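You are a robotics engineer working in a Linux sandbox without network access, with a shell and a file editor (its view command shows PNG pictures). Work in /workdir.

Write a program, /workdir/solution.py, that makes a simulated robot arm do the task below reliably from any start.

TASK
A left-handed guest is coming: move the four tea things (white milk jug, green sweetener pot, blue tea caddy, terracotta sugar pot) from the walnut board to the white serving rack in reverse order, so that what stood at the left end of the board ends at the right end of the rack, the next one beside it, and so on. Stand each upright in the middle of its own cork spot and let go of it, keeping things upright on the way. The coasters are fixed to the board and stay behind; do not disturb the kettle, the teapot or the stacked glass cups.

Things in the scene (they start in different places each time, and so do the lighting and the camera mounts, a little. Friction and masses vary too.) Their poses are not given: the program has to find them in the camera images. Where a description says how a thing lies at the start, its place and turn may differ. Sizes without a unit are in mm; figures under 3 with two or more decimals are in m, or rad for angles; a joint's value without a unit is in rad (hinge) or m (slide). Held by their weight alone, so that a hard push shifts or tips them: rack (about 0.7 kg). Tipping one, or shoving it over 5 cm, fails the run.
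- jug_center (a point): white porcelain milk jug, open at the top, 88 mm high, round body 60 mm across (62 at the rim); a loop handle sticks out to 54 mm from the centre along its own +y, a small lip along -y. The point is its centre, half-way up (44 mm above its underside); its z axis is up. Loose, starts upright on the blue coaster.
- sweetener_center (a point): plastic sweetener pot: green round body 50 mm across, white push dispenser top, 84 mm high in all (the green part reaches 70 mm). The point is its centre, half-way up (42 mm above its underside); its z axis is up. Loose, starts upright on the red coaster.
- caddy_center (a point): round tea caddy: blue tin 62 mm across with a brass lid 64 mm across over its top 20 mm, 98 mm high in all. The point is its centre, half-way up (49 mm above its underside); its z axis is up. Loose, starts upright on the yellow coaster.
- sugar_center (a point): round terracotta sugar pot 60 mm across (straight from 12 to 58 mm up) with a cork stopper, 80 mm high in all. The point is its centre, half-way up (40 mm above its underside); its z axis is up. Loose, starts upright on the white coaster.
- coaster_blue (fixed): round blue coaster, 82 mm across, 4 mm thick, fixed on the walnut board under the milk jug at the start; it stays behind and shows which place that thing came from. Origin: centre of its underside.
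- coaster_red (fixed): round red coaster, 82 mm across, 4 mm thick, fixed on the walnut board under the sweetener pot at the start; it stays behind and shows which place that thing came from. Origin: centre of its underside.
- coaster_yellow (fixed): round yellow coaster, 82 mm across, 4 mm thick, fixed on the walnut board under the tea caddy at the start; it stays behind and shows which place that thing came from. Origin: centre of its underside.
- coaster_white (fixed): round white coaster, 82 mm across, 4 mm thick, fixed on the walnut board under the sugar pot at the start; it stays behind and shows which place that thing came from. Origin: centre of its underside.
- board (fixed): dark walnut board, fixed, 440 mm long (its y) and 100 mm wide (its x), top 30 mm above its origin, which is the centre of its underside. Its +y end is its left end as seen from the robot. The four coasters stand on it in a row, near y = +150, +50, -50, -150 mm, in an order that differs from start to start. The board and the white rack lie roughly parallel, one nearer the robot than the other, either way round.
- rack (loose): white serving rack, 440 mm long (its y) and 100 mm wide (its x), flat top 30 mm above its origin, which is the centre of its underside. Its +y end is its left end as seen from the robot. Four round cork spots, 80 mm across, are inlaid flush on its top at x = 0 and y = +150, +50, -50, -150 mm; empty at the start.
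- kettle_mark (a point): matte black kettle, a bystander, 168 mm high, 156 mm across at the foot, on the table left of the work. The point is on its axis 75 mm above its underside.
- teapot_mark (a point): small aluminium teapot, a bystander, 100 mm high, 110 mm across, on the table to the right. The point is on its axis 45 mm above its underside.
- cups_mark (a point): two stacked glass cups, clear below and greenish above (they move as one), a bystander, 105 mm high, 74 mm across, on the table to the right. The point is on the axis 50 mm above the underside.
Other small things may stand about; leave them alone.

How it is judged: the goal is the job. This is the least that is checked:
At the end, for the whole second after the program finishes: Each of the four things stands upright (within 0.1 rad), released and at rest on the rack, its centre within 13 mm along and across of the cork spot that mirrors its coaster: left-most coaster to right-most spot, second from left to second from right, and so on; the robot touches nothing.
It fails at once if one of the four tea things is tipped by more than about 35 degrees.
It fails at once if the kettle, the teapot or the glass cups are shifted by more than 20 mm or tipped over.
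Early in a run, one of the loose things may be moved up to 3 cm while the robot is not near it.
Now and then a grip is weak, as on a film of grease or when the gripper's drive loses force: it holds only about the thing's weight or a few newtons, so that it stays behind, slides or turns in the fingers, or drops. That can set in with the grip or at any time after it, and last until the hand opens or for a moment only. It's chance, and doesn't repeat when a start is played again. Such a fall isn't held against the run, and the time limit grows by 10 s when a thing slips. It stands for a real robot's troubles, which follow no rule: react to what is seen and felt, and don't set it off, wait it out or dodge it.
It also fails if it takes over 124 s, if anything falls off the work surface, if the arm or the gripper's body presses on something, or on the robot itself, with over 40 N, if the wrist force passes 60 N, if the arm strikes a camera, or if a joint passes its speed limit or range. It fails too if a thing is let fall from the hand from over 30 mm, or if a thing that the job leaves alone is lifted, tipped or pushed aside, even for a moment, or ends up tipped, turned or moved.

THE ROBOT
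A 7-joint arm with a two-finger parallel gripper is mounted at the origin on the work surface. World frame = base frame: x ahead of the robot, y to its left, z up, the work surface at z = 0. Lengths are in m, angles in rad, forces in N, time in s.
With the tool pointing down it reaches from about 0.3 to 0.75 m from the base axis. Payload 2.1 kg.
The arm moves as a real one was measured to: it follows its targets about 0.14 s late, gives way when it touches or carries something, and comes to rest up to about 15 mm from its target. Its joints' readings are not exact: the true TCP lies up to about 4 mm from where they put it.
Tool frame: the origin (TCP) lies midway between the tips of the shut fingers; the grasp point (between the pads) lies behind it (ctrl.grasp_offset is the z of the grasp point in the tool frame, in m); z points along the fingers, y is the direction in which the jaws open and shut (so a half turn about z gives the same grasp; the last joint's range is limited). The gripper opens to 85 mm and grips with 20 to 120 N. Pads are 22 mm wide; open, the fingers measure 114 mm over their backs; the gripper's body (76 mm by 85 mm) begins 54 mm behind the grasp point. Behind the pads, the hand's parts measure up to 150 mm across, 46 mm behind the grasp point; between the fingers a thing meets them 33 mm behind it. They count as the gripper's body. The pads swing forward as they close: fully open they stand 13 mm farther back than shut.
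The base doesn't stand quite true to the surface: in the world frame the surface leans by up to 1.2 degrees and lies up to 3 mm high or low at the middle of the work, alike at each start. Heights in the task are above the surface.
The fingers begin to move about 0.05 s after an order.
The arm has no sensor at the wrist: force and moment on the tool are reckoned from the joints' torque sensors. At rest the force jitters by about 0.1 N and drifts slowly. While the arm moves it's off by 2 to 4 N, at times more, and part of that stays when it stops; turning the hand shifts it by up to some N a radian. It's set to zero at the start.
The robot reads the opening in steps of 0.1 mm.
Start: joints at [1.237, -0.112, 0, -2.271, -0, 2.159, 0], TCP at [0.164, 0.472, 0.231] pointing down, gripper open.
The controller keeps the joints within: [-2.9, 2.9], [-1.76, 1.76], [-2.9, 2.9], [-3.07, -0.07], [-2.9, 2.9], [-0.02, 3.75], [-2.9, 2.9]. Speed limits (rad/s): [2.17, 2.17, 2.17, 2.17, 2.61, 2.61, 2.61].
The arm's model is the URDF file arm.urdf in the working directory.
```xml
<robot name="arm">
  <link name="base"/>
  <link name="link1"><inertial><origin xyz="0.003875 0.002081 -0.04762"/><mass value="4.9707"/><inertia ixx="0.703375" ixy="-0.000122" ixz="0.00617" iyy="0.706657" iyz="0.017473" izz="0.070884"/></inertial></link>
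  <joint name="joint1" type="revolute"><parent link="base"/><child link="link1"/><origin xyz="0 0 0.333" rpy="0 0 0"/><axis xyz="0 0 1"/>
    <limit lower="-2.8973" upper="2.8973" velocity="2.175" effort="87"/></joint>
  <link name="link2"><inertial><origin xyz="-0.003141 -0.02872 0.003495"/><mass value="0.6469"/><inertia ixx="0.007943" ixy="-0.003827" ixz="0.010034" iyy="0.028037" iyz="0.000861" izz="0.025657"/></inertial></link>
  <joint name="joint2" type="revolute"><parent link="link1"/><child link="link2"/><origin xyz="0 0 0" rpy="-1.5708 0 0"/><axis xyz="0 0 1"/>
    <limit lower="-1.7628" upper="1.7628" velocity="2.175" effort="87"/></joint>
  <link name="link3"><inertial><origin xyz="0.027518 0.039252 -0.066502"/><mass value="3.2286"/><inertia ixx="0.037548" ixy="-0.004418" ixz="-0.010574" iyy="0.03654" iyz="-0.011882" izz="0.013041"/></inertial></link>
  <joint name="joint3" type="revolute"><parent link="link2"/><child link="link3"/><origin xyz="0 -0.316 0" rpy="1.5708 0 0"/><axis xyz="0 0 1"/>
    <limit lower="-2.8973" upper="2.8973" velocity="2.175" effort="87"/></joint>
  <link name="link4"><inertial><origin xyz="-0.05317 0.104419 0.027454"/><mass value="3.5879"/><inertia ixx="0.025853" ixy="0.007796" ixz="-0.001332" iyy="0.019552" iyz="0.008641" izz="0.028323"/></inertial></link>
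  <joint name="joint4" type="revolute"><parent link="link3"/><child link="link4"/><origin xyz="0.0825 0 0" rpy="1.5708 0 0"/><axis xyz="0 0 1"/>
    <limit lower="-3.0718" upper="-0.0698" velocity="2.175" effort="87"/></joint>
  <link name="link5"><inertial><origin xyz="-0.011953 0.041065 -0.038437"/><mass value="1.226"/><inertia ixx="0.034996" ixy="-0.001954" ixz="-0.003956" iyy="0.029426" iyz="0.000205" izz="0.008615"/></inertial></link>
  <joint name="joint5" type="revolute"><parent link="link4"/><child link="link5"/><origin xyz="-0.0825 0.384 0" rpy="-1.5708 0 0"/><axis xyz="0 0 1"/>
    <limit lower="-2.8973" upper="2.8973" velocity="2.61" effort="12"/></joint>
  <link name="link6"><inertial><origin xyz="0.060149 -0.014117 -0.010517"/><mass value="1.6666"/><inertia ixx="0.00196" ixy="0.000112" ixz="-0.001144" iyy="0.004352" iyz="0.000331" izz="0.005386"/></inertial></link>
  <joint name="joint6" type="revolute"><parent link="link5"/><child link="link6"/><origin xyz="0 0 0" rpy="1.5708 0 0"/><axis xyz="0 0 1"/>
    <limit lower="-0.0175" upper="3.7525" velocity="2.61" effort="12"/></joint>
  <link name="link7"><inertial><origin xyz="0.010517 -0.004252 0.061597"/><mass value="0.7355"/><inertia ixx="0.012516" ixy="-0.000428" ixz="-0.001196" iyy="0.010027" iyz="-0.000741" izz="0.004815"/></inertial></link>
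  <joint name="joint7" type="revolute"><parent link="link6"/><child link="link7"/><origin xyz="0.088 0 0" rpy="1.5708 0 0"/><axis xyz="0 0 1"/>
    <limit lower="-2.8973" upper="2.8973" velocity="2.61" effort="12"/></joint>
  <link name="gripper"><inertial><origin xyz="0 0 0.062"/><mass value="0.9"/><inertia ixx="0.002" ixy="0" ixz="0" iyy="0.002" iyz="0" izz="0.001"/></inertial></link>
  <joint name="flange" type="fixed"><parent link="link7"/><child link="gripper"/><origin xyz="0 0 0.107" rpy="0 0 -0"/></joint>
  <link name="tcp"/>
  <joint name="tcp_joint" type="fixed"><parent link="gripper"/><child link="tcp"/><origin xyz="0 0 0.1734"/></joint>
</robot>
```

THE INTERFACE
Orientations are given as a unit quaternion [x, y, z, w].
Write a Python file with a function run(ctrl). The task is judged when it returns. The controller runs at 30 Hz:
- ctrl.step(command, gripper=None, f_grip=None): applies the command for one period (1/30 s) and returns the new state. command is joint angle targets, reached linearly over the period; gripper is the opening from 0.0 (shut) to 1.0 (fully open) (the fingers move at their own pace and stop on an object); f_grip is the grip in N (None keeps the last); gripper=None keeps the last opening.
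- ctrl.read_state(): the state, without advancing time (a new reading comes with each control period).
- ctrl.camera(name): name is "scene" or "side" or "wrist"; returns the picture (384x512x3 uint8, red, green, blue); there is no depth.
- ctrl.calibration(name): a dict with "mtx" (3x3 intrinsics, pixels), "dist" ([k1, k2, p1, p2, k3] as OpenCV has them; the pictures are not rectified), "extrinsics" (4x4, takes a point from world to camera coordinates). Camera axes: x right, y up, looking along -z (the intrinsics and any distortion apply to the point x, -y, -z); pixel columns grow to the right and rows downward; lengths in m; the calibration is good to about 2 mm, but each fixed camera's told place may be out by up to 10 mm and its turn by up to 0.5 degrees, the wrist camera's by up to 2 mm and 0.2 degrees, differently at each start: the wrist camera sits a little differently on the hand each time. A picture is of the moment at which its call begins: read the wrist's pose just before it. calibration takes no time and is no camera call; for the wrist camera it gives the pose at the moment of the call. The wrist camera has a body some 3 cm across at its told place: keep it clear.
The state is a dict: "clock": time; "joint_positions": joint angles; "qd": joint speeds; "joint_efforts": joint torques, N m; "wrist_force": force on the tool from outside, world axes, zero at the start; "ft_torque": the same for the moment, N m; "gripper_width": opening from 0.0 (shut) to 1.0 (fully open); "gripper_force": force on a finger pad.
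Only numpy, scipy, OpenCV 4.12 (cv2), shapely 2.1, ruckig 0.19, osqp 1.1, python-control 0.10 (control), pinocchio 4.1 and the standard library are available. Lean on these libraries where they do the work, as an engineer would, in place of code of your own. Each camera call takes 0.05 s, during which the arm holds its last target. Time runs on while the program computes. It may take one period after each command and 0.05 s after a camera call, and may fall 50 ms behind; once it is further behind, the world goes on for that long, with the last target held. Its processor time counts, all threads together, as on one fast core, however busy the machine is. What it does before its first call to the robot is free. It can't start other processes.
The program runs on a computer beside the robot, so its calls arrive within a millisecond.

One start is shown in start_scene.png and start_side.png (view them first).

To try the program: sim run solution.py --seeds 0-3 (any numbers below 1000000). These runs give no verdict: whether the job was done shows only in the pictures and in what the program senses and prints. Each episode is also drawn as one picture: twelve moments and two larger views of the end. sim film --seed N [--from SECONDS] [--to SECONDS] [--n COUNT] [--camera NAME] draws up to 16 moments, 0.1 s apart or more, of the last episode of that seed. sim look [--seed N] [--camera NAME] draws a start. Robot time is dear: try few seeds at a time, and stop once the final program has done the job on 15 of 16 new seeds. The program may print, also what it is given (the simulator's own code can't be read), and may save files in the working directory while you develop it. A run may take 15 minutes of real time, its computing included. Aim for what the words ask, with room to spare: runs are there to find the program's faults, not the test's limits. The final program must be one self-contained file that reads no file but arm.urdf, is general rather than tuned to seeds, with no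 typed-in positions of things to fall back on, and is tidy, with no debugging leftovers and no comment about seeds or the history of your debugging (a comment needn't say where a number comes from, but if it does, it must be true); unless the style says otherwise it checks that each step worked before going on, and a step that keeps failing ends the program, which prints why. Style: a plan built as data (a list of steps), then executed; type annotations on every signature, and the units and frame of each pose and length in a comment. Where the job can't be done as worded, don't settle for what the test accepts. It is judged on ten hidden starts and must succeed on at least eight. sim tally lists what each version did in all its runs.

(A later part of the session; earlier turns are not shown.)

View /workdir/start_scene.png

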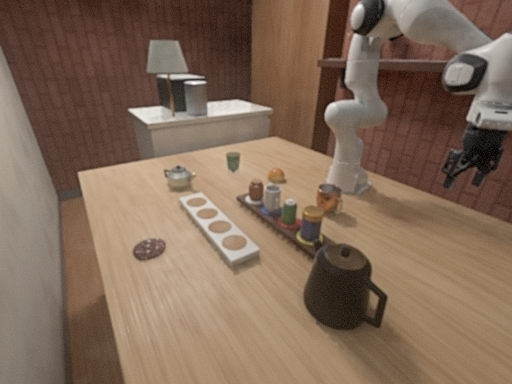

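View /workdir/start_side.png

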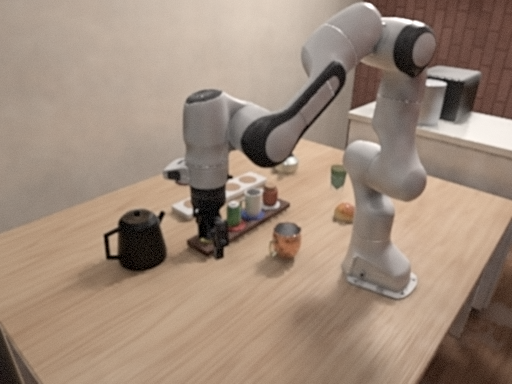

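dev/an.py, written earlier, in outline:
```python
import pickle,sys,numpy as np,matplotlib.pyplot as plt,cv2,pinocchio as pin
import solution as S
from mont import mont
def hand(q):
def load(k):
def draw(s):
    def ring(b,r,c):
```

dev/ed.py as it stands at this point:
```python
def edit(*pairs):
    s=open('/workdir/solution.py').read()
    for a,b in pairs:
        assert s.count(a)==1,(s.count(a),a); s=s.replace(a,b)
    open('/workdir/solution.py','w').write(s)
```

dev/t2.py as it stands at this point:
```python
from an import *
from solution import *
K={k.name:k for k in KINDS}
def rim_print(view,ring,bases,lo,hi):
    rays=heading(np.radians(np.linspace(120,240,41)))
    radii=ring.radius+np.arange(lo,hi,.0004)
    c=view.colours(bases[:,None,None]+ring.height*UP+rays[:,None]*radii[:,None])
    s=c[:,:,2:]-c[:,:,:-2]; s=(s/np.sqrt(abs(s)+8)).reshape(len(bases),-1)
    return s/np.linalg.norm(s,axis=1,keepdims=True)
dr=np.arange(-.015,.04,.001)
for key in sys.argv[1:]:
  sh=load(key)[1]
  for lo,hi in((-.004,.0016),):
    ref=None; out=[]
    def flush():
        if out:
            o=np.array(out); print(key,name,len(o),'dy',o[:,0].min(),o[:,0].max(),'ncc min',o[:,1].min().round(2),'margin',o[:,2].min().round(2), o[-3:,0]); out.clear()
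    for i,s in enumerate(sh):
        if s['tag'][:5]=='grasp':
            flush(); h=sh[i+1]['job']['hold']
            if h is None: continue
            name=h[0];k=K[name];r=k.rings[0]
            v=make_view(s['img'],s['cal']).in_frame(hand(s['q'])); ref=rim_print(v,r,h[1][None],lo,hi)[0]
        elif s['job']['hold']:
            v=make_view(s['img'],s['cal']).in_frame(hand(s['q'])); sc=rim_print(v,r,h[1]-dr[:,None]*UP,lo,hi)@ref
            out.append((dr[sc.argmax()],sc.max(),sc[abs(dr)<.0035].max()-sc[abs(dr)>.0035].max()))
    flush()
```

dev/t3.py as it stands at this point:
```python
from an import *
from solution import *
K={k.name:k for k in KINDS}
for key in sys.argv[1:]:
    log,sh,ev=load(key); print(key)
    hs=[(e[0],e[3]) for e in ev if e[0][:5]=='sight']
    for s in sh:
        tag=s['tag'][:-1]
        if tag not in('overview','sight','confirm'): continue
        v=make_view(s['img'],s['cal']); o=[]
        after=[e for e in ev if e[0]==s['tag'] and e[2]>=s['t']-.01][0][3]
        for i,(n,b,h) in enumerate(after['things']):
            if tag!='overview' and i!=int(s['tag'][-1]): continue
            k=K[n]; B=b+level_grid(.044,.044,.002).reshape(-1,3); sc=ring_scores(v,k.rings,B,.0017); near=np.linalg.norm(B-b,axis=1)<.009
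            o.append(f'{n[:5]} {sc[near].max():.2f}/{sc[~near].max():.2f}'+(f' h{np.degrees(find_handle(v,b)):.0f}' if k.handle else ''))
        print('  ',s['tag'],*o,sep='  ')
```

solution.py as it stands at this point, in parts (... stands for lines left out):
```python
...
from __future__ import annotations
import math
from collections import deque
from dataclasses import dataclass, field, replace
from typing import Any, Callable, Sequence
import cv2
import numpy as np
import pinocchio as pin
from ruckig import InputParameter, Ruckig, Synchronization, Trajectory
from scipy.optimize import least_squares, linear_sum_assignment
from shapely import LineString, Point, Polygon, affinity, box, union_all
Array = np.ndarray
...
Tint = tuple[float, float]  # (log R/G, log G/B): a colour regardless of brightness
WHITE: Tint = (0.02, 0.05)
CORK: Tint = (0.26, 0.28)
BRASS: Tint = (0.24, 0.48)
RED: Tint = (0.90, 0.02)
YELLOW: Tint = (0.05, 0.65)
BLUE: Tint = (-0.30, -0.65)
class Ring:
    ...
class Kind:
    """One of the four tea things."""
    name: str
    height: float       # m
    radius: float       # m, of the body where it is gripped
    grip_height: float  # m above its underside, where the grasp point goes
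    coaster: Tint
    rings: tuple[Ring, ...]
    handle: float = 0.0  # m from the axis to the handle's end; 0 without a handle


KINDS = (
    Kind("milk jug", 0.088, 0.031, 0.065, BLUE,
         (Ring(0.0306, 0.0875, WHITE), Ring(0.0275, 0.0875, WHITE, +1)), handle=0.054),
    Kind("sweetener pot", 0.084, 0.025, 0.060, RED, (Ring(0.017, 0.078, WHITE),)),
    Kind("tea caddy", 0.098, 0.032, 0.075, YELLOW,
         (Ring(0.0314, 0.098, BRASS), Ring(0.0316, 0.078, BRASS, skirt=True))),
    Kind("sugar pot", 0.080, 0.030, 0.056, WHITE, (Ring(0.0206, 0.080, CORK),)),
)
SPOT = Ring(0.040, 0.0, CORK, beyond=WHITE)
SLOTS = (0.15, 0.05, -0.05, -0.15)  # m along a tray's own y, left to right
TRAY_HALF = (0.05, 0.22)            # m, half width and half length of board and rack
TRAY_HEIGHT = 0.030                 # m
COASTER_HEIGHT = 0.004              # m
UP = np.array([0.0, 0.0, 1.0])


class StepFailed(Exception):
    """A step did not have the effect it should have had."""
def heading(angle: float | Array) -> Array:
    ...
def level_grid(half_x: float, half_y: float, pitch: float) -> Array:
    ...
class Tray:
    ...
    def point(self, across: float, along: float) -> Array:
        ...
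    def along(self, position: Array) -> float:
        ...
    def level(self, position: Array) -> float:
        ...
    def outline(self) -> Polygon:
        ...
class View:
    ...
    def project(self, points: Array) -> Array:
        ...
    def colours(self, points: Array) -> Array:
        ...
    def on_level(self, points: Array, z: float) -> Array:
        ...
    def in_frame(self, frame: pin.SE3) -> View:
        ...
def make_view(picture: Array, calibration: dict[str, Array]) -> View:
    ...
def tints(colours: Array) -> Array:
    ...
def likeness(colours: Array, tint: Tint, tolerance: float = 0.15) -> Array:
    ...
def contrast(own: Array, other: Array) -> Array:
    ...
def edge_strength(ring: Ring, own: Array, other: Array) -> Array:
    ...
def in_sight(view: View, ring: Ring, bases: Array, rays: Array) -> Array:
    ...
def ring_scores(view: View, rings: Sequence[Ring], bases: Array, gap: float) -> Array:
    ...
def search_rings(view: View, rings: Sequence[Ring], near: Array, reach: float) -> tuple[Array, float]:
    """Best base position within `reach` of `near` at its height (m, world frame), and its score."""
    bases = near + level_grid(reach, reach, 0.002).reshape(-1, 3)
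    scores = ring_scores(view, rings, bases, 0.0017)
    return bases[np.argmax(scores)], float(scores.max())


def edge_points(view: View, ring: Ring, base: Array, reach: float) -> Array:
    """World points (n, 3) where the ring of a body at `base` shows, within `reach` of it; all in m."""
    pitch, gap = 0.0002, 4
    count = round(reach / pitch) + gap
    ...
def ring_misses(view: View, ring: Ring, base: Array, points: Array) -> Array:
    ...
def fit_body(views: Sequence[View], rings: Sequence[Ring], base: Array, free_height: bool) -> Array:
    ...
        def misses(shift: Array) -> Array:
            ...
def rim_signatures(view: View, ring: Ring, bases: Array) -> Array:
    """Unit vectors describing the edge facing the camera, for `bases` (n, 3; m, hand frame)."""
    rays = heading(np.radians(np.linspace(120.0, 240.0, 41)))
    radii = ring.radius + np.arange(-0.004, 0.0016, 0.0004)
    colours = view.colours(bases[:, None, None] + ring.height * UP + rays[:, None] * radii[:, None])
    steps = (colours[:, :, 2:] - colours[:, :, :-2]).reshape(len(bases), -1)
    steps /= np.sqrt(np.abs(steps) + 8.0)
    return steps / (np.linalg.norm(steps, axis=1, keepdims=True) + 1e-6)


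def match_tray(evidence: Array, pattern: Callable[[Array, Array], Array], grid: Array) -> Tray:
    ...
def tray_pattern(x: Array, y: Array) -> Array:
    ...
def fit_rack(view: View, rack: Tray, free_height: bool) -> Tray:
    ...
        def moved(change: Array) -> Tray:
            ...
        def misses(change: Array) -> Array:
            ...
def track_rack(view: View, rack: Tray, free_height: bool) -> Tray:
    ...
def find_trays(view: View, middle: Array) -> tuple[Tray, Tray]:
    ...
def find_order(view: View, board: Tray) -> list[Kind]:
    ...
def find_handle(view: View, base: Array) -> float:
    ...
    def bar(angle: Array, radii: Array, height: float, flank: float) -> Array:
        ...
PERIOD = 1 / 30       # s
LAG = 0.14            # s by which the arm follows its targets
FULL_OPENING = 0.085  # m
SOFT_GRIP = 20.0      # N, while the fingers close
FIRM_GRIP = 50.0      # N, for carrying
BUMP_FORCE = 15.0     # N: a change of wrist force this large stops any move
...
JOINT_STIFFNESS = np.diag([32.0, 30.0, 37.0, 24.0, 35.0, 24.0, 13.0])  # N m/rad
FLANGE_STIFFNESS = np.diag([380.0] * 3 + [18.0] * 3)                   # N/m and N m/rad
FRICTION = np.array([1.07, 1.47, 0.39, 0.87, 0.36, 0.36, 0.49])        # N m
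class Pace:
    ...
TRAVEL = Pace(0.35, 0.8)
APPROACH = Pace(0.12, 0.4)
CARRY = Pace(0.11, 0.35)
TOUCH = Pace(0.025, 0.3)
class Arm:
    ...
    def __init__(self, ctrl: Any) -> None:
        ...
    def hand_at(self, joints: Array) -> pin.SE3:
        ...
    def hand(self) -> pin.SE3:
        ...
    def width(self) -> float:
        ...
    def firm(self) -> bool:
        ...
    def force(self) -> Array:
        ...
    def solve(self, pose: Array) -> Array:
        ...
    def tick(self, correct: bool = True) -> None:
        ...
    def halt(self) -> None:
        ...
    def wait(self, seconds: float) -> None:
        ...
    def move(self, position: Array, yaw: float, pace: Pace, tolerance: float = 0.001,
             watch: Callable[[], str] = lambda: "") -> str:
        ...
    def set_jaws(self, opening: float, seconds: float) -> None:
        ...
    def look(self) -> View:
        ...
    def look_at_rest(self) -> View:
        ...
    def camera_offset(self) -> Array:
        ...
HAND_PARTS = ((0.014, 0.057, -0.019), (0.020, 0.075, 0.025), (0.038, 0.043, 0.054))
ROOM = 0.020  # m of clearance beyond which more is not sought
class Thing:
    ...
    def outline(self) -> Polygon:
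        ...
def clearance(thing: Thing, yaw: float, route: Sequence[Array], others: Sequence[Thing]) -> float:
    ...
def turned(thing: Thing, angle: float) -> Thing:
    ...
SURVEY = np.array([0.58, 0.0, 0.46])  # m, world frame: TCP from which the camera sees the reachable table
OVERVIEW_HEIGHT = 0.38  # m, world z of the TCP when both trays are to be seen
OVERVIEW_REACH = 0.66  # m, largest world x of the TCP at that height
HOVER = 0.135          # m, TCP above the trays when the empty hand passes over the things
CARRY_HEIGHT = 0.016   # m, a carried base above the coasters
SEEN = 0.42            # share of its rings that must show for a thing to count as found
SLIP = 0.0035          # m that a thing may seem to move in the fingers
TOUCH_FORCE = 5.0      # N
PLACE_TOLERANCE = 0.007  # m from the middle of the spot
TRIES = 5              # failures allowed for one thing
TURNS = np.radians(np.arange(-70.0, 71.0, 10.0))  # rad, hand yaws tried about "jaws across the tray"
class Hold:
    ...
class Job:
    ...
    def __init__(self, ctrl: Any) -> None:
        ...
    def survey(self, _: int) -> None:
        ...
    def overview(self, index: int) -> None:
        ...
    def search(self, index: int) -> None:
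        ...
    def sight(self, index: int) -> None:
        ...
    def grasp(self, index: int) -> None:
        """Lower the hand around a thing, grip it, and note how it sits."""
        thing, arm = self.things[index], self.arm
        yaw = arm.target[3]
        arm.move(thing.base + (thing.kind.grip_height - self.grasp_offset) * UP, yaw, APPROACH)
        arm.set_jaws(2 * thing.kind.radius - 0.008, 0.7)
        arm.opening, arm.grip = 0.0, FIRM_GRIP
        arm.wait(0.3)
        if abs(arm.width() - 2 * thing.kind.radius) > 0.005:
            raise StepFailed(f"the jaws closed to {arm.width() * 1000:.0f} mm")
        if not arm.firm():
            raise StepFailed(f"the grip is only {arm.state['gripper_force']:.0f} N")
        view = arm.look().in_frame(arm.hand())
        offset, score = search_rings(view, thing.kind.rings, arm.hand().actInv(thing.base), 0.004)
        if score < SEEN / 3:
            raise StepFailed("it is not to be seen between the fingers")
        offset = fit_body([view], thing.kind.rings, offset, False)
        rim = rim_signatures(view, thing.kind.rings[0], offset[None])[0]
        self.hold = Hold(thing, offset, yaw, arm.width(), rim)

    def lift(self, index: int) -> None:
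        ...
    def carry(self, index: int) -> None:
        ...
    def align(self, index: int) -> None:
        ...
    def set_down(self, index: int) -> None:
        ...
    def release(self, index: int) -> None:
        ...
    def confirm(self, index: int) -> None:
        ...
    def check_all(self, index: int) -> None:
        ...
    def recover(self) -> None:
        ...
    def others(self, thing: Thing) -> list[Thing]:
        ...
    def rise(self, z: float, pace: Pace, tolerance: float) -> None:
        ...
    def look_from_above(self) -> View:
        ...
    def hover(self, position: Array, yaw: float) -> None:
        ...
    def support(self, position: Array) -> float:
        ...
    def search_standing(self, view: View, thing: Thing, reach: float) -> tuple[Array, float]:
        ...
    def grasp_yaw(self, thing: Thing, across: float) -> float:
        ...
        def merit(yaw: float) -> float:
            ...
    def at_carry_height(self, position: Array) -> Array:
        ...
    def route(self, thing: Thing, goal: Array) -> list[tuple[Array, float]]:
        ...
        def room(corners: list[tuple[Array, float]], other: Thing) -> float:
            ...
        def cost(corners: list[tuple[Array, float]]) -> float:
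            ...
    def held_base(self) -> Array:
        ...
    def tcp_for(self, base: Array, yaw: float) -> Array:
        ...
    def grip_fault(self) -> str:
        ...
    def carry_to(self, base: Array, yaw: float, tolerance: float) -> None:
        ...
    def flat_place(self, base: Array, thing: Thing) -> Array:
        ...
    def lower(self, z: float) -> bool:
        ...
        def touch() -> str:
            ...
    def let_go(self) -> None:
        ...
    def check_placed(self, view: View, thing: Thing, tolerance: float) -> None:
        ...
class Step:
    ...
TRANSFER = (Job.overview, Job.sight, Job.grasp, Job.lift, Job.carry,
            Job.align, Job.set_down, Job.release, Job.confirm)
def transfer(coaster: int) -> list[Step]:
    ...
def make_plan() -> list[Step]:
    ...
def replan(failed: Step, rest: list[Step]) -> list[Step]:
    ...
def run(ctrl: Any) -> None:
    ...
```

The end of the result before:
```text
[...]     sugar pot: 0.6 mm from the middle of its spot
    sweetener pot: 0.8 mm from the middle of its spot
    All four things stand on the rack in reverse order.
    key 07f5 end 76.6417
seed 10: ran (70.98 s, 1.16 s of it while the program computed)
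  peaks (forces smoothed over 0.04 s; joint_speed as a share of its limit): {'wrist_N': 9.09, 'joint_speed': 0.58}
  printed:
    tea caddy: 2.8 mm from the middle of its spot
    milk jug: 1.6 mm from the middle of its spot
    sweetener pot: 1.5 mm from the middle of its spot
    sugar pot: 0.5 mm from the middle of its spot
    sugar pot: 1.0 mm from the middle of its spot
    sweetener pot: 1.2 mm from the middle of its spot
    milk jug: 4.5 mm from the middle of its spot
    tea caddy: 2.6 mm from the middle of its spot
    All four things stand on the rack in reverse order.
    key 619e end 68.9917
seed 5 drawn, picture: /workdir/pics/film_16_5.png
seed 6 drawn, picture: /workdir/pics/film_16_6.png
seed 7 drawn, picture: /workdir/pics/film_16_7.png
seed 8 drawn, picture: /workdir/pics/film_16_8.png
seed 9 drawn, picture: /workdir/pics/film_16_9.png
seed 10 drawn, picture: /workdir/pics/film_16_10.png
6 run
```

```bash
cd /workdir; python3 dev/an.py plot 4556 52 66; python3 - <<'E'
import sys; sys.path.insert(0,'dev')
from an import *
from solution import *
sh=load('4556')[1]; ims=[draw(s) for s in sh if 56<s['t']<58]
z=[cv2.resize(s['img'][190:350,160:373],(512,384),interpolation=cv2.INTER_CUBIC) for s in sh if 56<s['t']<58]
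ims=[ims[0],ims[-1],z[0],z[-1]]
sh=load('9c1a')[1]; ims+=[draw(s) for s in sh if s['t']>73][:4]
sh=load('10aa')[1]; ims+=[draw(s) for s in sh if s['tag'] in('grasp1','align1','confirm1','sight1')][-4:]
mont(ims,'pics/b.png',4)
for k in('07f5','9c1a'): print([(round(l[2]['gripper_force']),round(l[2]['gripper_width']*85,1)) for l in load(k)[0] if 9.7<l[2]['clock']<10.6])
E
```

View /workdir/pics/a.png

View /workdir/pics/b.png

```text
[(0, 62.4), (0, 60.3), (0, 58.0), (0, 55.9), (0, 53.8), (0, 51.6), (3, 49.4), (22, 48.7), (22, 48.7), (22, 48.7), (22, 48.7), (22, 48.7), (51, 47.9), (51, 47.9), (42, 48.2), (23, 48.6), (19, 48.7), (18, 48.7), (18, 48.7), (18, 48.7), (18, 48.7), (18, 48.7), (22, 48.6), (0, 50.0), (0, 53.9), (0, 57.9), (0, 61.9)]
[(0, 68.1), (0, 66.7), (0, 65.3), (0, 63.8), (23, 63.1), (23, 63.1), (23, 63.1), (23, 63.1), (23, 63.1), (23, 63.1), (23, 63.1), (23, 63.1), (10, 63.4), (7, 63.5), (6, 63.5), (6, 63.5), (6, 63.5), (6, 63.5), (6, 63.5), (6, 63.5), (6, 63.5), (22, 63.2), (0, 64.5), (0, 67.2), (0, 69.5), (0, 71.9), (0, 74.3)]
```

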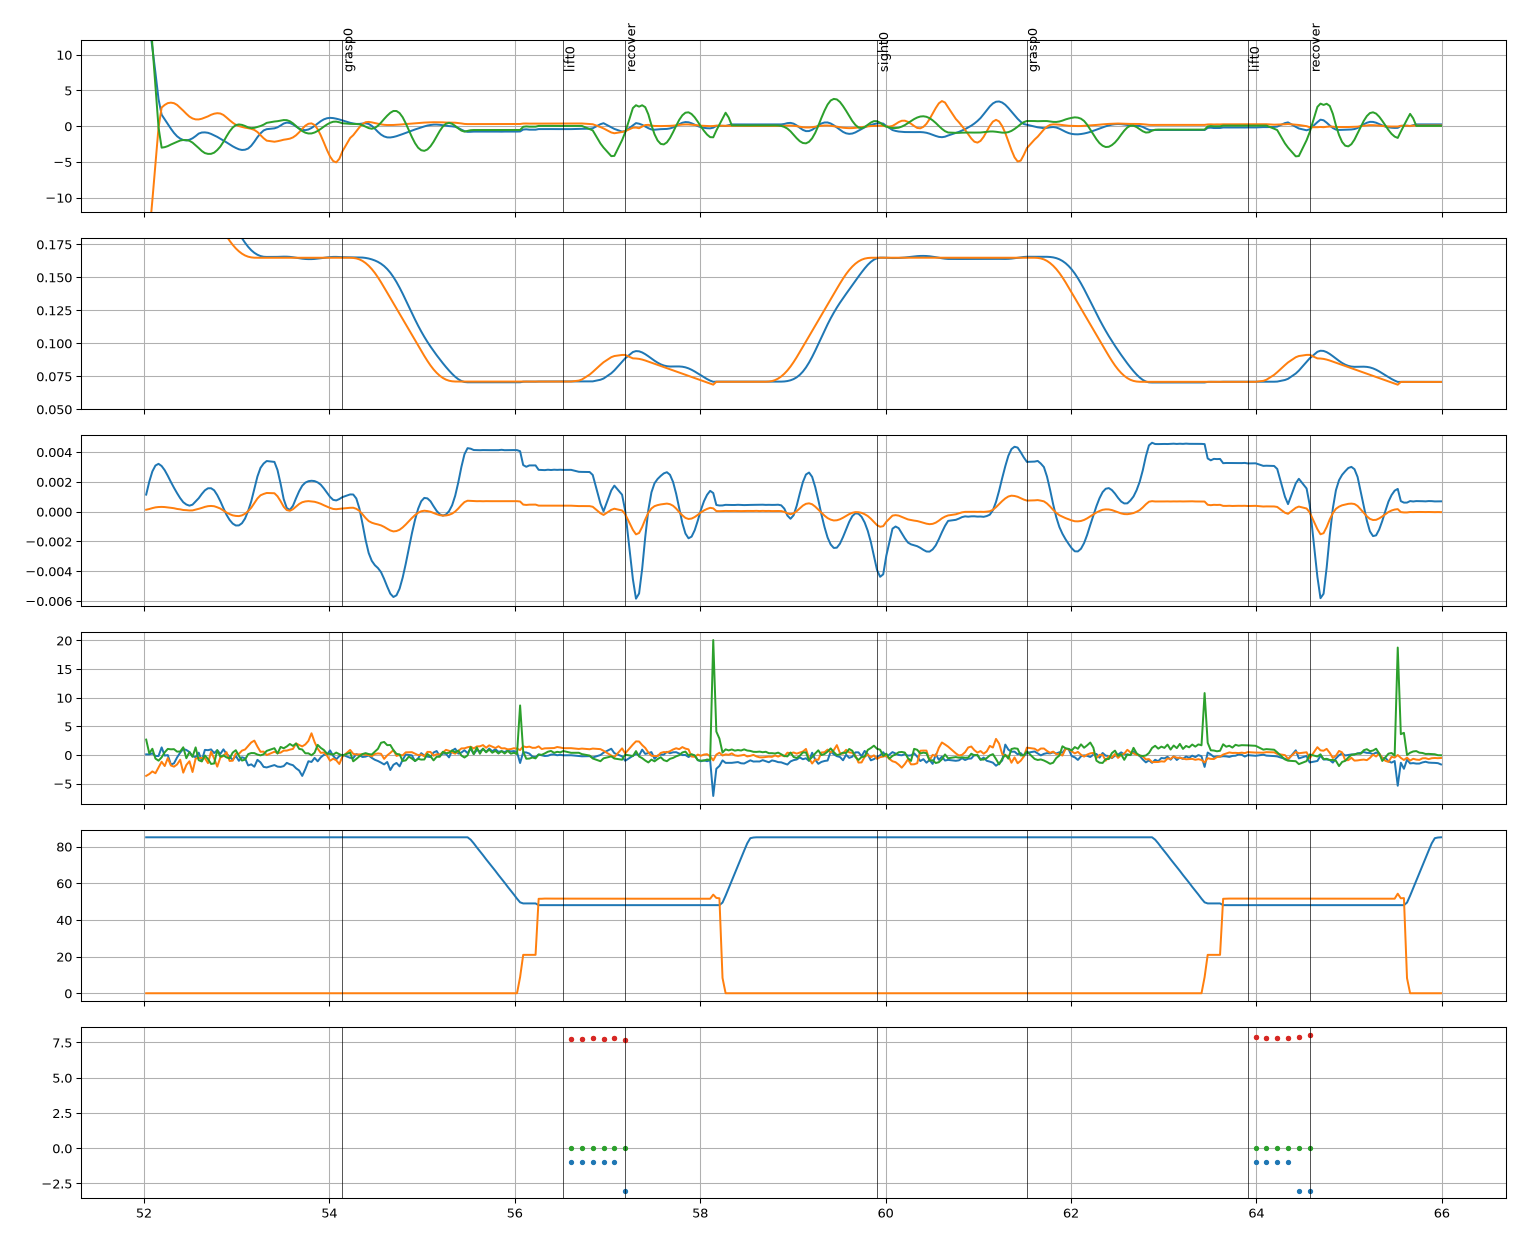

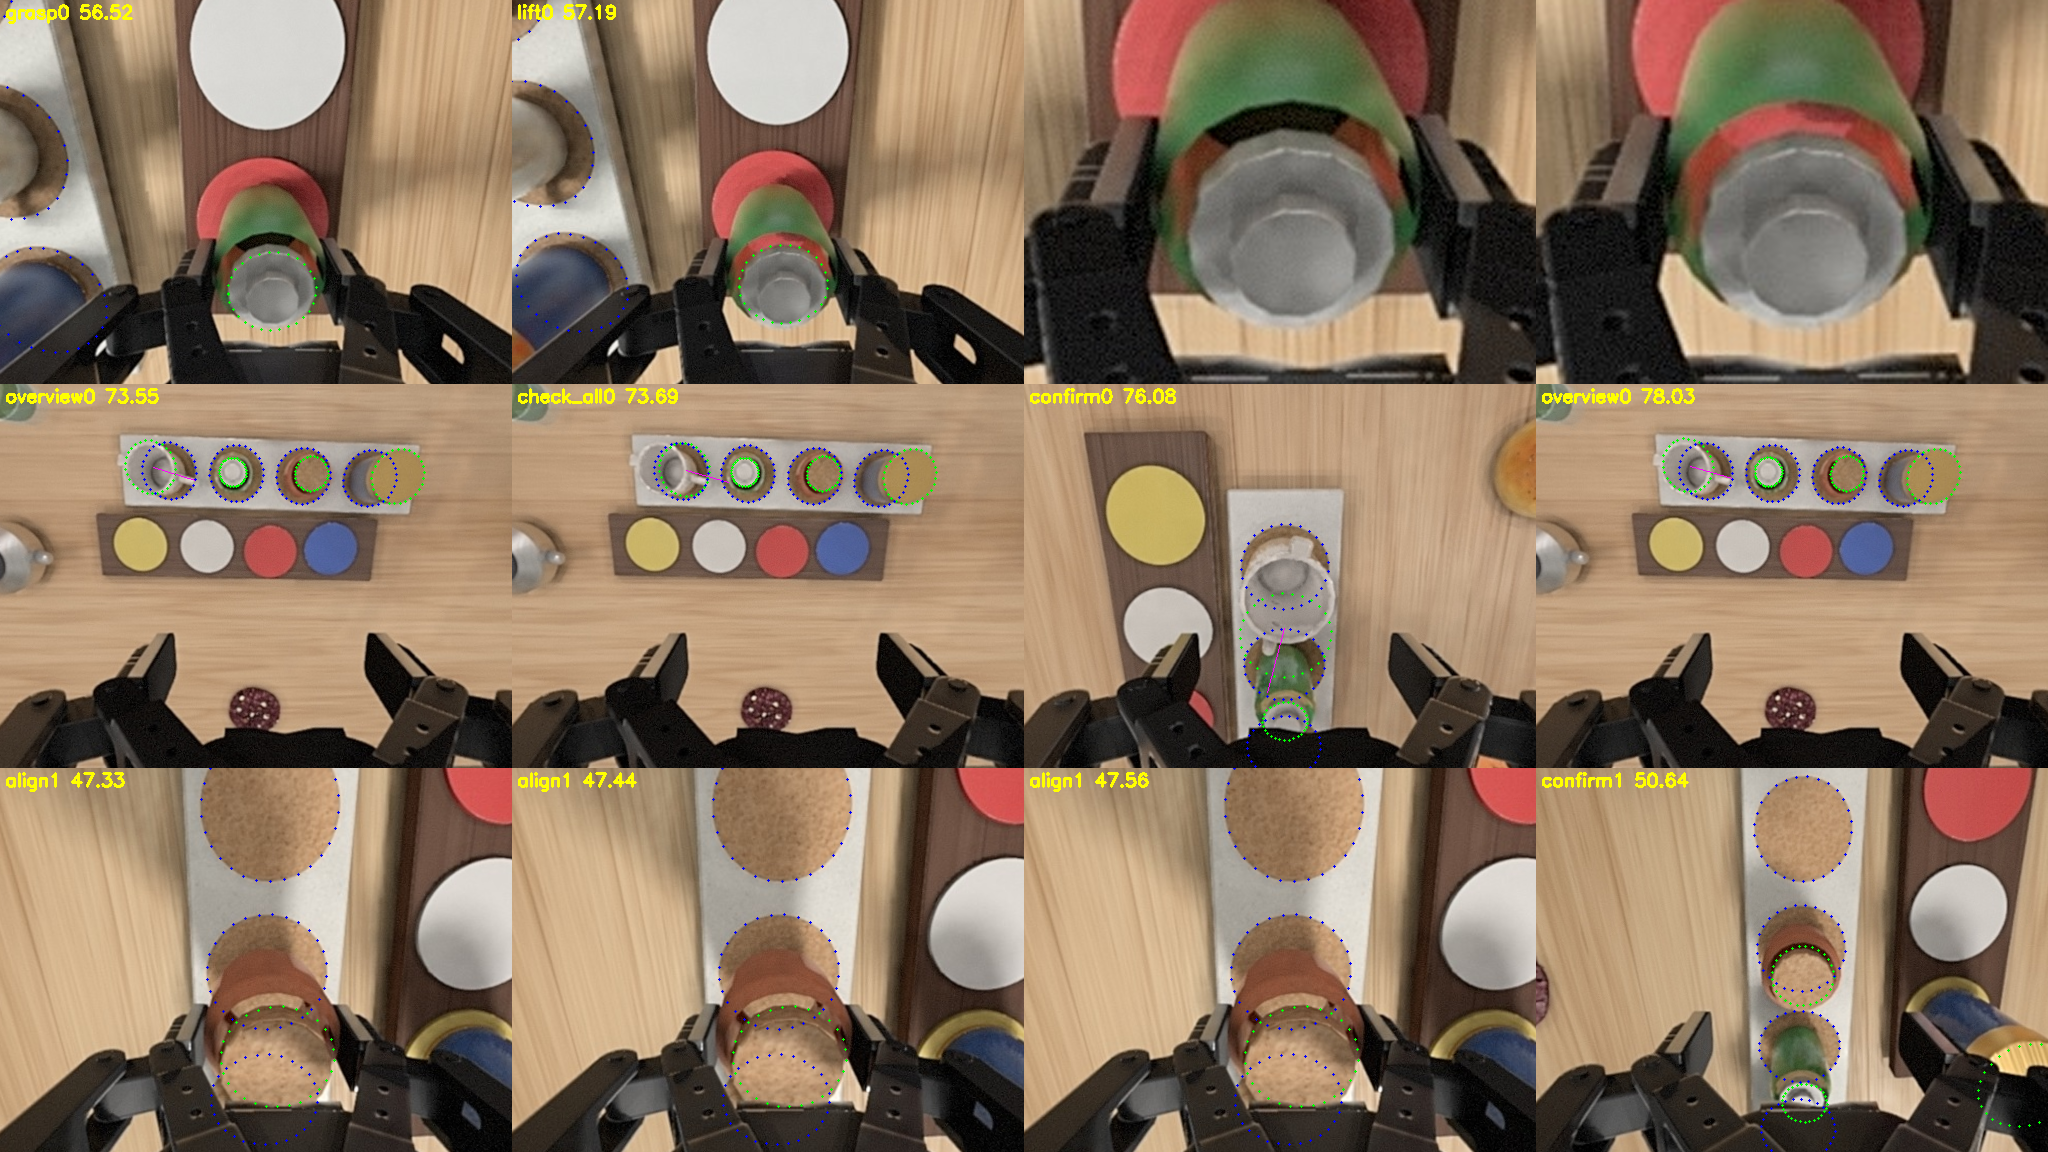

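```bash
cd /workdir/dev; python3 - <<'E'
from ed import edit
s=open('../solution.py').read()
def between(a,b): i=s.index(a); return s[i:s.index(b,i)]
edit(
(between('KINDS = (','SPOT ='),'''KINDS = (
    Kind("milk jug", 0.088, 0.031, 0.065, BLUE,
         (Ring(0.0306, 0.0875, WHITE), Ring(0.0275, 0.0875, WHITE, +1, beyond=WHITE)), handle=0.054),
    Kind("sweetener pot", 0.084, 0.025, 0.061, RED,
         (Ring(0.0168, 0.077, WHITE), Ring(0.0170, 0.0705, WHITE, skirt=True))),
    Kind("tea caddy", 0.098, 0.032, 0.075, YELLOW,
         (Ring(0.0314, 0.098, BRASS), Ring(0.0316, 0.078, BRASS, skirt=True))),
    Kind("sugar pot", 0.080, 0.030, 0.056, WHITE,
         (Ring(0.0206, 0.080, CORK), Ring(0.0203, 0.070, CORK, skirt=True))),
)
'''),
("    rings: tuple[Ring, ...]\n","    rings: tuple[Ring, ...]  # the first bounds its top\n"),
('''    """Best base position within `reach` of `near` at its height (m, world frame), and its score."""
    bases = near + level_grid(reach, reach, 0.002).reshape(-1, 3)
    scores = ring_scores(view, rings, bases, 0.0017)
''','''    """Best base position within `reach` of `near` at its height (m, world frame), and its score.

    Both the edges and the colour of the top within the first ring count.
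    """
    bases = near + level_grid(reach, reach, 0.002).reshape(-1, 3)
    turns = np.arange(20)
    face = heading(2.4 * turns) * 0.85 * rings[0].radius * np.sqrt((turns[:, None] + 0.5) / len(turns))
    top = likeness(view.colours(bases[:, None] + rings[0].height * UP + face), rings[0].tint, 0.2).mean(axis=1)
    scores = ring_scores(view, rings, bases, 0.0017) * np.minimum(top / 0.85, 1.0)
'''),
(between("        offset, score = search_rings(view, thing.kind.rings, arm.hand()","        rim = "),
'''        offset = arm.hand().actInv(thing.base)
        seen, score = search_rings(view, thing.kind.rings, offset, 0.004)
        if score < SEEN / 4:
            raise StepFailed("it is not to be seen between the fingers")
        offset[1] = fit_body([view], thing.kind.rings, seen, False)[1]  # closing moves it along y only
'''))
E
cat > t2.py <<'E'
from an import *
from solution import *
from multiprocessing import Pool
import glob
K={k.name:k for k in KINDS}
def rim_print(view,ring,bases,lo,hi,ang,c0):
    rays=heading(np.radians(np.linspace(180-ang,180+ang,41)))
    radii=ring.radius+np.arange(lo,hi,.0004)
    c=view.colours(bases[:,None,None]+ring.height*UP+rays[:,None]*radii[:,None])
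    s=c[:,:,2:]-c[:,:,:-2]; s=(s/np.sqrt(abs(s)+c0)).reshape(len(bases),-1)
    return s/np.linalg.norm(s,axis=1,keepdims=True)
dr=np.arange(-.015,.04,.001)
P=[(-.004,.0016,60,8),(-.010,.0012,75,8),(-.010,.0012,110,8),(-.012,.0008,180,8),(-.012,.0012,110,3)]
def f(key):
    sh=load(key)[1]; res=[]; ref=None
    for i,s in enumerate(sh):
        if s['tag'][:5]=='grasp':
            h=sh[i+1]['job']['hold']
            if h is None: continue
            name=h[0];k=K[name];r=k.rings[0]
            b=hand(s['q']).actInv([t for t in s['job']['things'] if t[0]==name][0][1]); b[1]=h[1][1]
            v=make_view(s['img'],s['cal']).in_frame(hand(s['q'])); ref=[rim_print(v,r,b[None],*p)[0] for p in P]
        elif s['job']['hold']:
            v=make_view(s['img'],s['cal']).in_frame(hand(s['q'])); o=[]
            for p,rf in zip(P,ref):
                sc=rim_print(v,r,b-dr[:,None]*UP,*p)@rf; o.append((dr[sc.argmax()],sc.max(),sc[abs(dr)<.0035].max()-sc[abs(dr)>.0035].max()))
            if key=='8710' and 41.5<s['t']<42: print('slip',np.array(o)[:,:2].T)
            else: res.append((name,o))
    return res
R=sum(Pool(4).map(f,[g[-8:-4] for g in glob.glob('data/r_*')]),[])
for n in K:
    o=np.array([x for a,x in R if a==n]); print(n,len(o),'\n  dy',abs(o[...,0]).max(0),'ncc',o[...,1].min(0),'margin',o[...,2].min(0))
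E
cat > t3.py <<'E'
from an import *
from solution import *
from multiprocessing import Pool
import glob
K={k.name:k for k in KINDS}
def f(key):
    log,sh,ev=load(key); res=[]; prev=None
    for s in sh:
        tag=s['tag'][:-1]
        if tag not in('overview','sight','confirm','grasp'): continue
        v=make_view(s['img'],s['cal'])
        after=[e for e in ev if e[0]==s['tag'] and e[2]>=s['t']-.01][0][3]; R=Tray(**after['rack'])
        for i,(n,b,h) in enumerate(after['things']):
            if tag!='overview' and i!=int(s['tag'][-1]): continue
            k=K[n]; bb,sc=search_rings(v,k.rings,b,.004 if tag=='grasp' else .04)
            fl=max(search_rings(v,k.rings,b+d,.016)[1] for d in level_grid(.026,.026,.026).reshape(-1,3) if abs(d).max()>0) if tag!='grasp' else 0
            res.append((n,tag,sc,fl,np.linalg.norm(bb-b)))
            if tag=='sight':
                if prev and prev[0]==s['tag'] and s['t']-prev[2]<2.5:
                    z=fit_body([prev[1],v],k.rings,b,True); res.append((n,'z',1e3*(z[2]-R.level(z)-.004-.015*(z[0]-R.centre[0])),0,0))
                prev=(s['tag'],v,s['t'])
    return res
R=sum(Pool(4).map(f,sys.argv[1:] or [g[-8:-4] for g in glob.glob('data/r_*')]),[])
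for n in K:
  for t in ('overview','sight','confirm','grasp','z'):
    o=np.array([r[2:] for r in R if r[:2]==(n,t)]); print(n,t,len(o),*(('true min',o[:,0].min().round(2),'false max',o[:,1].max().round(2),'margin',(o[:,0]-o[:,1]).min().round(2),'dist',o[:,2].max().round(4)) if t!='z' else (o[:,0].round(1),)))
E
cd ..; python3 dev/t2.py; python3 dev/t3.py
```

```text
slip [[0.004  0.004  0.004  0.     0.004 ]
 [0.9335 0.9182 0.8529 0.4899 0.8434]]
slip [[0.011  0.011  0.011  0.     0.011 ]
 [0.86   0.888  0.8168 0.5225 0.802 ]]
milk jug 547 
  dy [0. 0. 0. 0. 0.] ncc [0.6942 0.6978 0.779  0.8321 0.7391] margin [0.3108 0.3661 0.4773 0.6168 0.4686]
sweetener pot 442 
  dy [0.002 0.001 0.001 0.001 0.001] ncc [0.5068 0.6125 0.5393 0.5957 0.5872] margin [0.0859 0.3287 0.2736 0.3435 0.3097]
tea caddy 588 
  dy [0.001 0.001 0.001 0.    0.001] ncc [0.5159 0.4849 0.486  0.63   0.4539] margin [0.1396 0.1765 0.2021 0.4796 0.1963]
sugar pot 423 
  dy [0. 0. 0. 0. 0.] ncc [0.7026 0.6254 0.3784 0.4652 0.459 ] margin [0.2692 0.3188 0.1288 0.3015 0.2021]
milk jug overview 52 true min 0.59 false max 0.65 margin 0.0 dist 0.024
milk jug sight 20 true min 0.77 false max 0.57 margin 0.26 dist 0.002
milk jug confirm 11 true min 0.68 false max 0.54 margin 0.17 dist 0.002
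milk jug grasp 10 true min 0.52 false max 0.0 margin 0.52 dist 0.004
milk jug z 10 [-0.  -1.5  1.   0.2 -5.5  1.7 -0.6 -0.5 -1.6  0.4]
sweetener pot overview 52 true min 0.92 false max 0.66 margin 0.34 dist 0.002
sweetener pot sight 30 true min 1.0 false max 0.7 margin 0.3 dist 0.0
sweetener pot confirm 9 true min 0.98 false max 0.67 margin 0.32 dist 0.0
sweetener pot grasp 14 true min 0.93 false max 0.0 margin 0.93 dist 0.0028
sweetener pot z 15 [ 1.   1.8  2.   1.9  0.2 -0.1 -0.1 -0.2 -0.3  0.8  3.4 -0.   3.5  0.6  1.5]
tea caddy overview 52 true min 0.41 false max 0.73 margin 0.0 dist 0.0322
tea caddy sight 26 true min 0.69 false max 0.61 margin 0.16 dist 0.0028
tea caddy confirm 11 true min 0.69 false max 0.38 margin 0.41 dist 0.002
tea caddy grasp 12 true min 0.34 false max 0.0 margin 0.34 dist 0.004
tea caddy z 13 [-1.1 -4.6 -0.6  0.3  0.3 -0.8 -1.3 -1.1 -3.5  1.2  1.3 -0.3 -0.6]
sugar pot overview 52 true min 0.7 false max 0.63 margin 0.14 dist 0.002
sugar pot sight 20 true min 0.72 false max 0.71 margin 0.07 dist 0.004
sugar pot confirm 10 true min 0.85 false max 0.63 margin 0.22 dist 0.002
sugar pot grasp 10 true min 0.78 false max 0.0 margin 0.78 dist 0.0028
sugar pot z 10 [-0.4 -1.  -0.1 -1.6 -0.7 -0.3 -2.6 -0.1  1.1  4.1]
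```

```bash
cd /workdir/dev; python3 - <<'E'
from ed import edit
edit(("np.linspace(120.0, 240.0, 41)","np.linspace(105.0, 255.0, 41)"),("np.arange(-0.004, 0.0016, 0.0004)","np.arange(-0.010, 0.0012, 0.0004)"))
E
cd ..; cat > dev/t4.py <<'E'
from an import *
from solution import *
from multiprocessing import Pool
import glob
K={k.name:k for k in KINDS}
def f(key):
    log,sh,ev=load(key); res=[]
    for s in sh:
        tag=s['tag'][:-1]
        if tag not in('overview','sight'): continue
        v=make_view(s['img'],s['cal'])
        after=[e for e in ev if e[0]==s['tag'] and e[2]>=s['t']-.01][0][3]
        for i,(n,b,h) in enumerate(after['things']):
            if tag!='overview' and i!=int(s['tag'][-1]): continue
            k=K[n]; bb,sc=search_rings(v,k.rings,b,.006)
            fb,fl=max((search_rings(v,k.rings,b+d,.016) for d in level_grid(.026,.026,.026).reshape(-1,3) if abs(d).max()>0),key=lambda x:x[1])
            if sc-fl<.1:
                u=v.project(b+.08*UP); w=48 if tag=='overview' else 96; im=cv2.resize(cv2.getRectSubPix(v.picture,(2*w,2*w),tuple(u)),(384,384),interpolation=cv2.INTER_CUBIC).clip(0,255).astype(np.uint8)
                for B,c in((bb,(0,255,0)),(fb,(255,0,0))):
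                    for p in v.project(B+k.rings[0].height*UP+k.rings[0].radius*heading(np.linspace(0,6.28,24))): cv2.circle(im,tuple(((p-u)*192/w+192).astype(int)),2,c,-1)
                cv2.putText(im,f"{key} {s['tag']} {sc:.2f} {fl:.2f}",(5,18),0,.6,(255,255,0),2); res.append((sc-fl,im))
    return sorted(res,key=lambda r:r[0])[:3]
R=sum(Pool(4).map(f,sys.argv[1:] or [g[-8:-4] for g in glob.glob('data/r_*')]),[]); print(len(R))
if R: mont([r[1] for r in sorted(R,key=lambda r:r[0])[:12]],'pics/b.png',4)
E
python3 dev/t4.py
```

View /workdir/pics/b.png

```text
8
```

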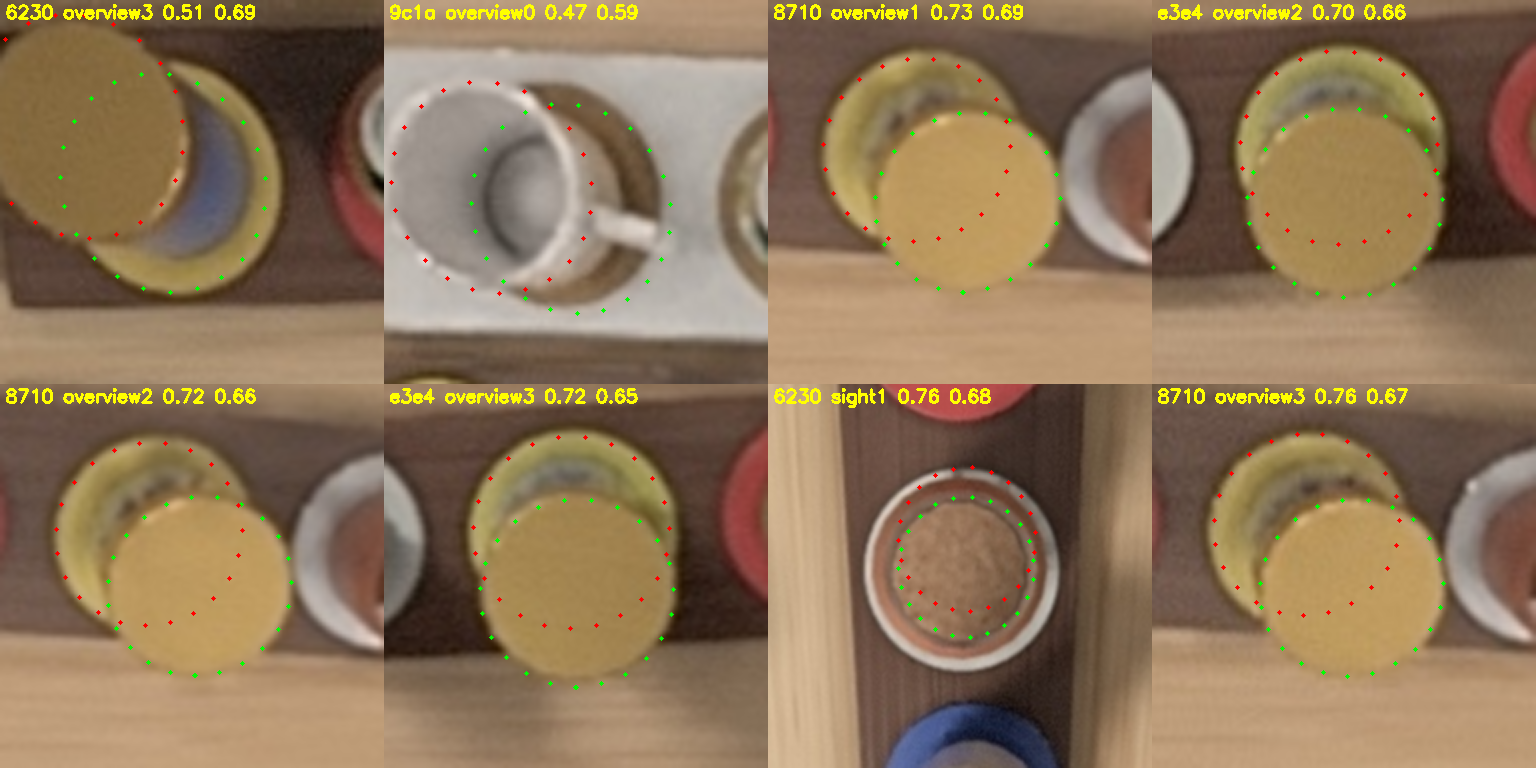

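```bash
cd /workdir/dev; python3 - <<'E'
from ed import edit
s=open('../solution.py').read()
def between(a,b): i=s.index(a); return s[i:s.index(b,i)]
edit(
("Both the edges and the colour of the top within the first ring count.","The edges count, and so does the top within the first ring having its tint evenly all over."),
(between("    top = likeness(view","    return bases[np.argmax"),'''    top = view.colours(bases[:, None] + rings[0].height * UP + face)
    tinted = np.minimum(likeness(top, rings[0].tint, 0.2).mean(axis=1) / 0.85, 1.0)
    even = np.exp(-0.5 * tints(top).var(axis=1).sum(axis=1) / 0.15 ** 2)
    scores = ring_scores(view, rings, bases, 0.0017) * tinted * even
'''),
(between("        seen, score = search_rings(view, thing.kind.rings, offset","        rim = "),
'''        shifts = offset + level_grid(0.0, 0.005, 0.001)[0]  # closing the jaws moves it along y only
        scores = ring_scores(view, thing.kind.rings, shifts, 0.0017)
        if scores.max() < SEEN / 3:
            raise StepFailed("it is not to be seen between the fingers")
        offset[1] = fit_body([view], thing.kind.rings, shifts[np.argmax(scores)], False)[1]
'''))
E
cd ..; sed -i "s/res.append((n,'z',/(abs(z[2]-R.level(z)-.004-.015*(z[0]-R.centre[0]))>.003) and print(key,s['tag'],n,z,R.centre,after['board']['centre']); res.append((n,'z',/" dev/t3.py; python3 dev/t3.py; python3 dev/t4.py
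```

```text
5b13 sight3 tea caddy [0.7376 0.1293 0.0298] [ 0.7346 -0.0219  0.0315] [ 0.53   -0.06    0.0297]
de1e sight3 sweetener pot [ 0.6516 -0.2551  0.0372] [ 0.5501 -0.0535  0.0282] [ 0.666  -0.116   0.0274]
de1e sight0 tea caddy [0.678  0.0386 0.0317] [ 0.5502 -0.0536  0.0288] [ 0.666  -0.116   0.0274]
10aa sight2 sweetener pot [ 0.4191 -0.1668  0.0315] [0.5678 0.0092 0.0268] [ 0.4248 -0.093   0.027 ]
8710 sight0 sugar pot [0.6215 0.2268 0.0348] [0.4452 0.0693 0.0247] [0.61   0.08   0.0248]
e3e4 sight0 milk jug [0.6182 0.2823 0.0302] [0.4927 0.0161 0.0286] [0.6287 0.135  0.0266]
milk jug overview 52 true min 0.59 false max 0.6 margin 0.0 dist 0.024
milk jug sight 20 true min 0.76 false max 0.54 margin 0.3 dist 0.002
milk jug confirm 11 true min 0.68 false max 0.52 margin 0.17 dist 0.002
milk jug grasp 10 true min 0.5 false max 0.0 margin 0.5 dist 0.0045
milk jug z 10 [-0.  -1.5  1.   0.2 -5.5  1.7 -0.6 -0.5 -1.6  0.4]
sweetener pot overview 52 true min 0.92 false max 0.65 margin 0.33 dist 0.002
sweetener pot sight 30 true min 0.99 false max 0.57 margin 0.43 dist 0.0
sweetener pot confirm 9 true min 0.98 false max 0.66 margin 0.33 dist 0.0
sweetener pot grasp 14 true min 0.92 false max 0.0 margin 0.92 dist 0.0028
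sweetener pot z 15 [ 1.   1.8  2.   1.9  0.2 -0.1 -0.1 -0.2 -0.3  0.8  3.4 -0.   3.5  0.6  1.5]
tea caddy overview 52 true min 0.41 false max 0.69 margin 0.0 dist 0.0322
tea caddy sight 26 true min 0.61 false max 0.53 margin 0.22 dist 0.0028
tea caddy confirm 11 true min 0.69 false max 0.32 margin 0.47 dist 0.002
tea caddy grasp 12 true min 0.23 false max 0.0 margin 0.23 dist 0.004
tea caddy z 13 [-1.1 -4.6 -0.6  0.3  0.3 -0.8 -1.3 -1.1 -3.5  1.2  1.3 -0.3 -0.6]
sugar pot overview 52 true min 0.69 false max 0.55 margin 0.16 dist 0.002
sugar pot sight 20 true min 0.72 false max 0.62 margin 0.13 dist 0.004
sugar pot confirm 10 true min 0.84 false max 0.56 margin 0.28 dist 0.002
sugar pot grasp 10 true min 0.76 false max 0.0 margin 0.76 dist 0.0028
sugar pot z 10 [-0.4 -1.  -0.1 -1.6 -0.7 -0.3 -2.6 -0.1  1.1  4.1]
2
```

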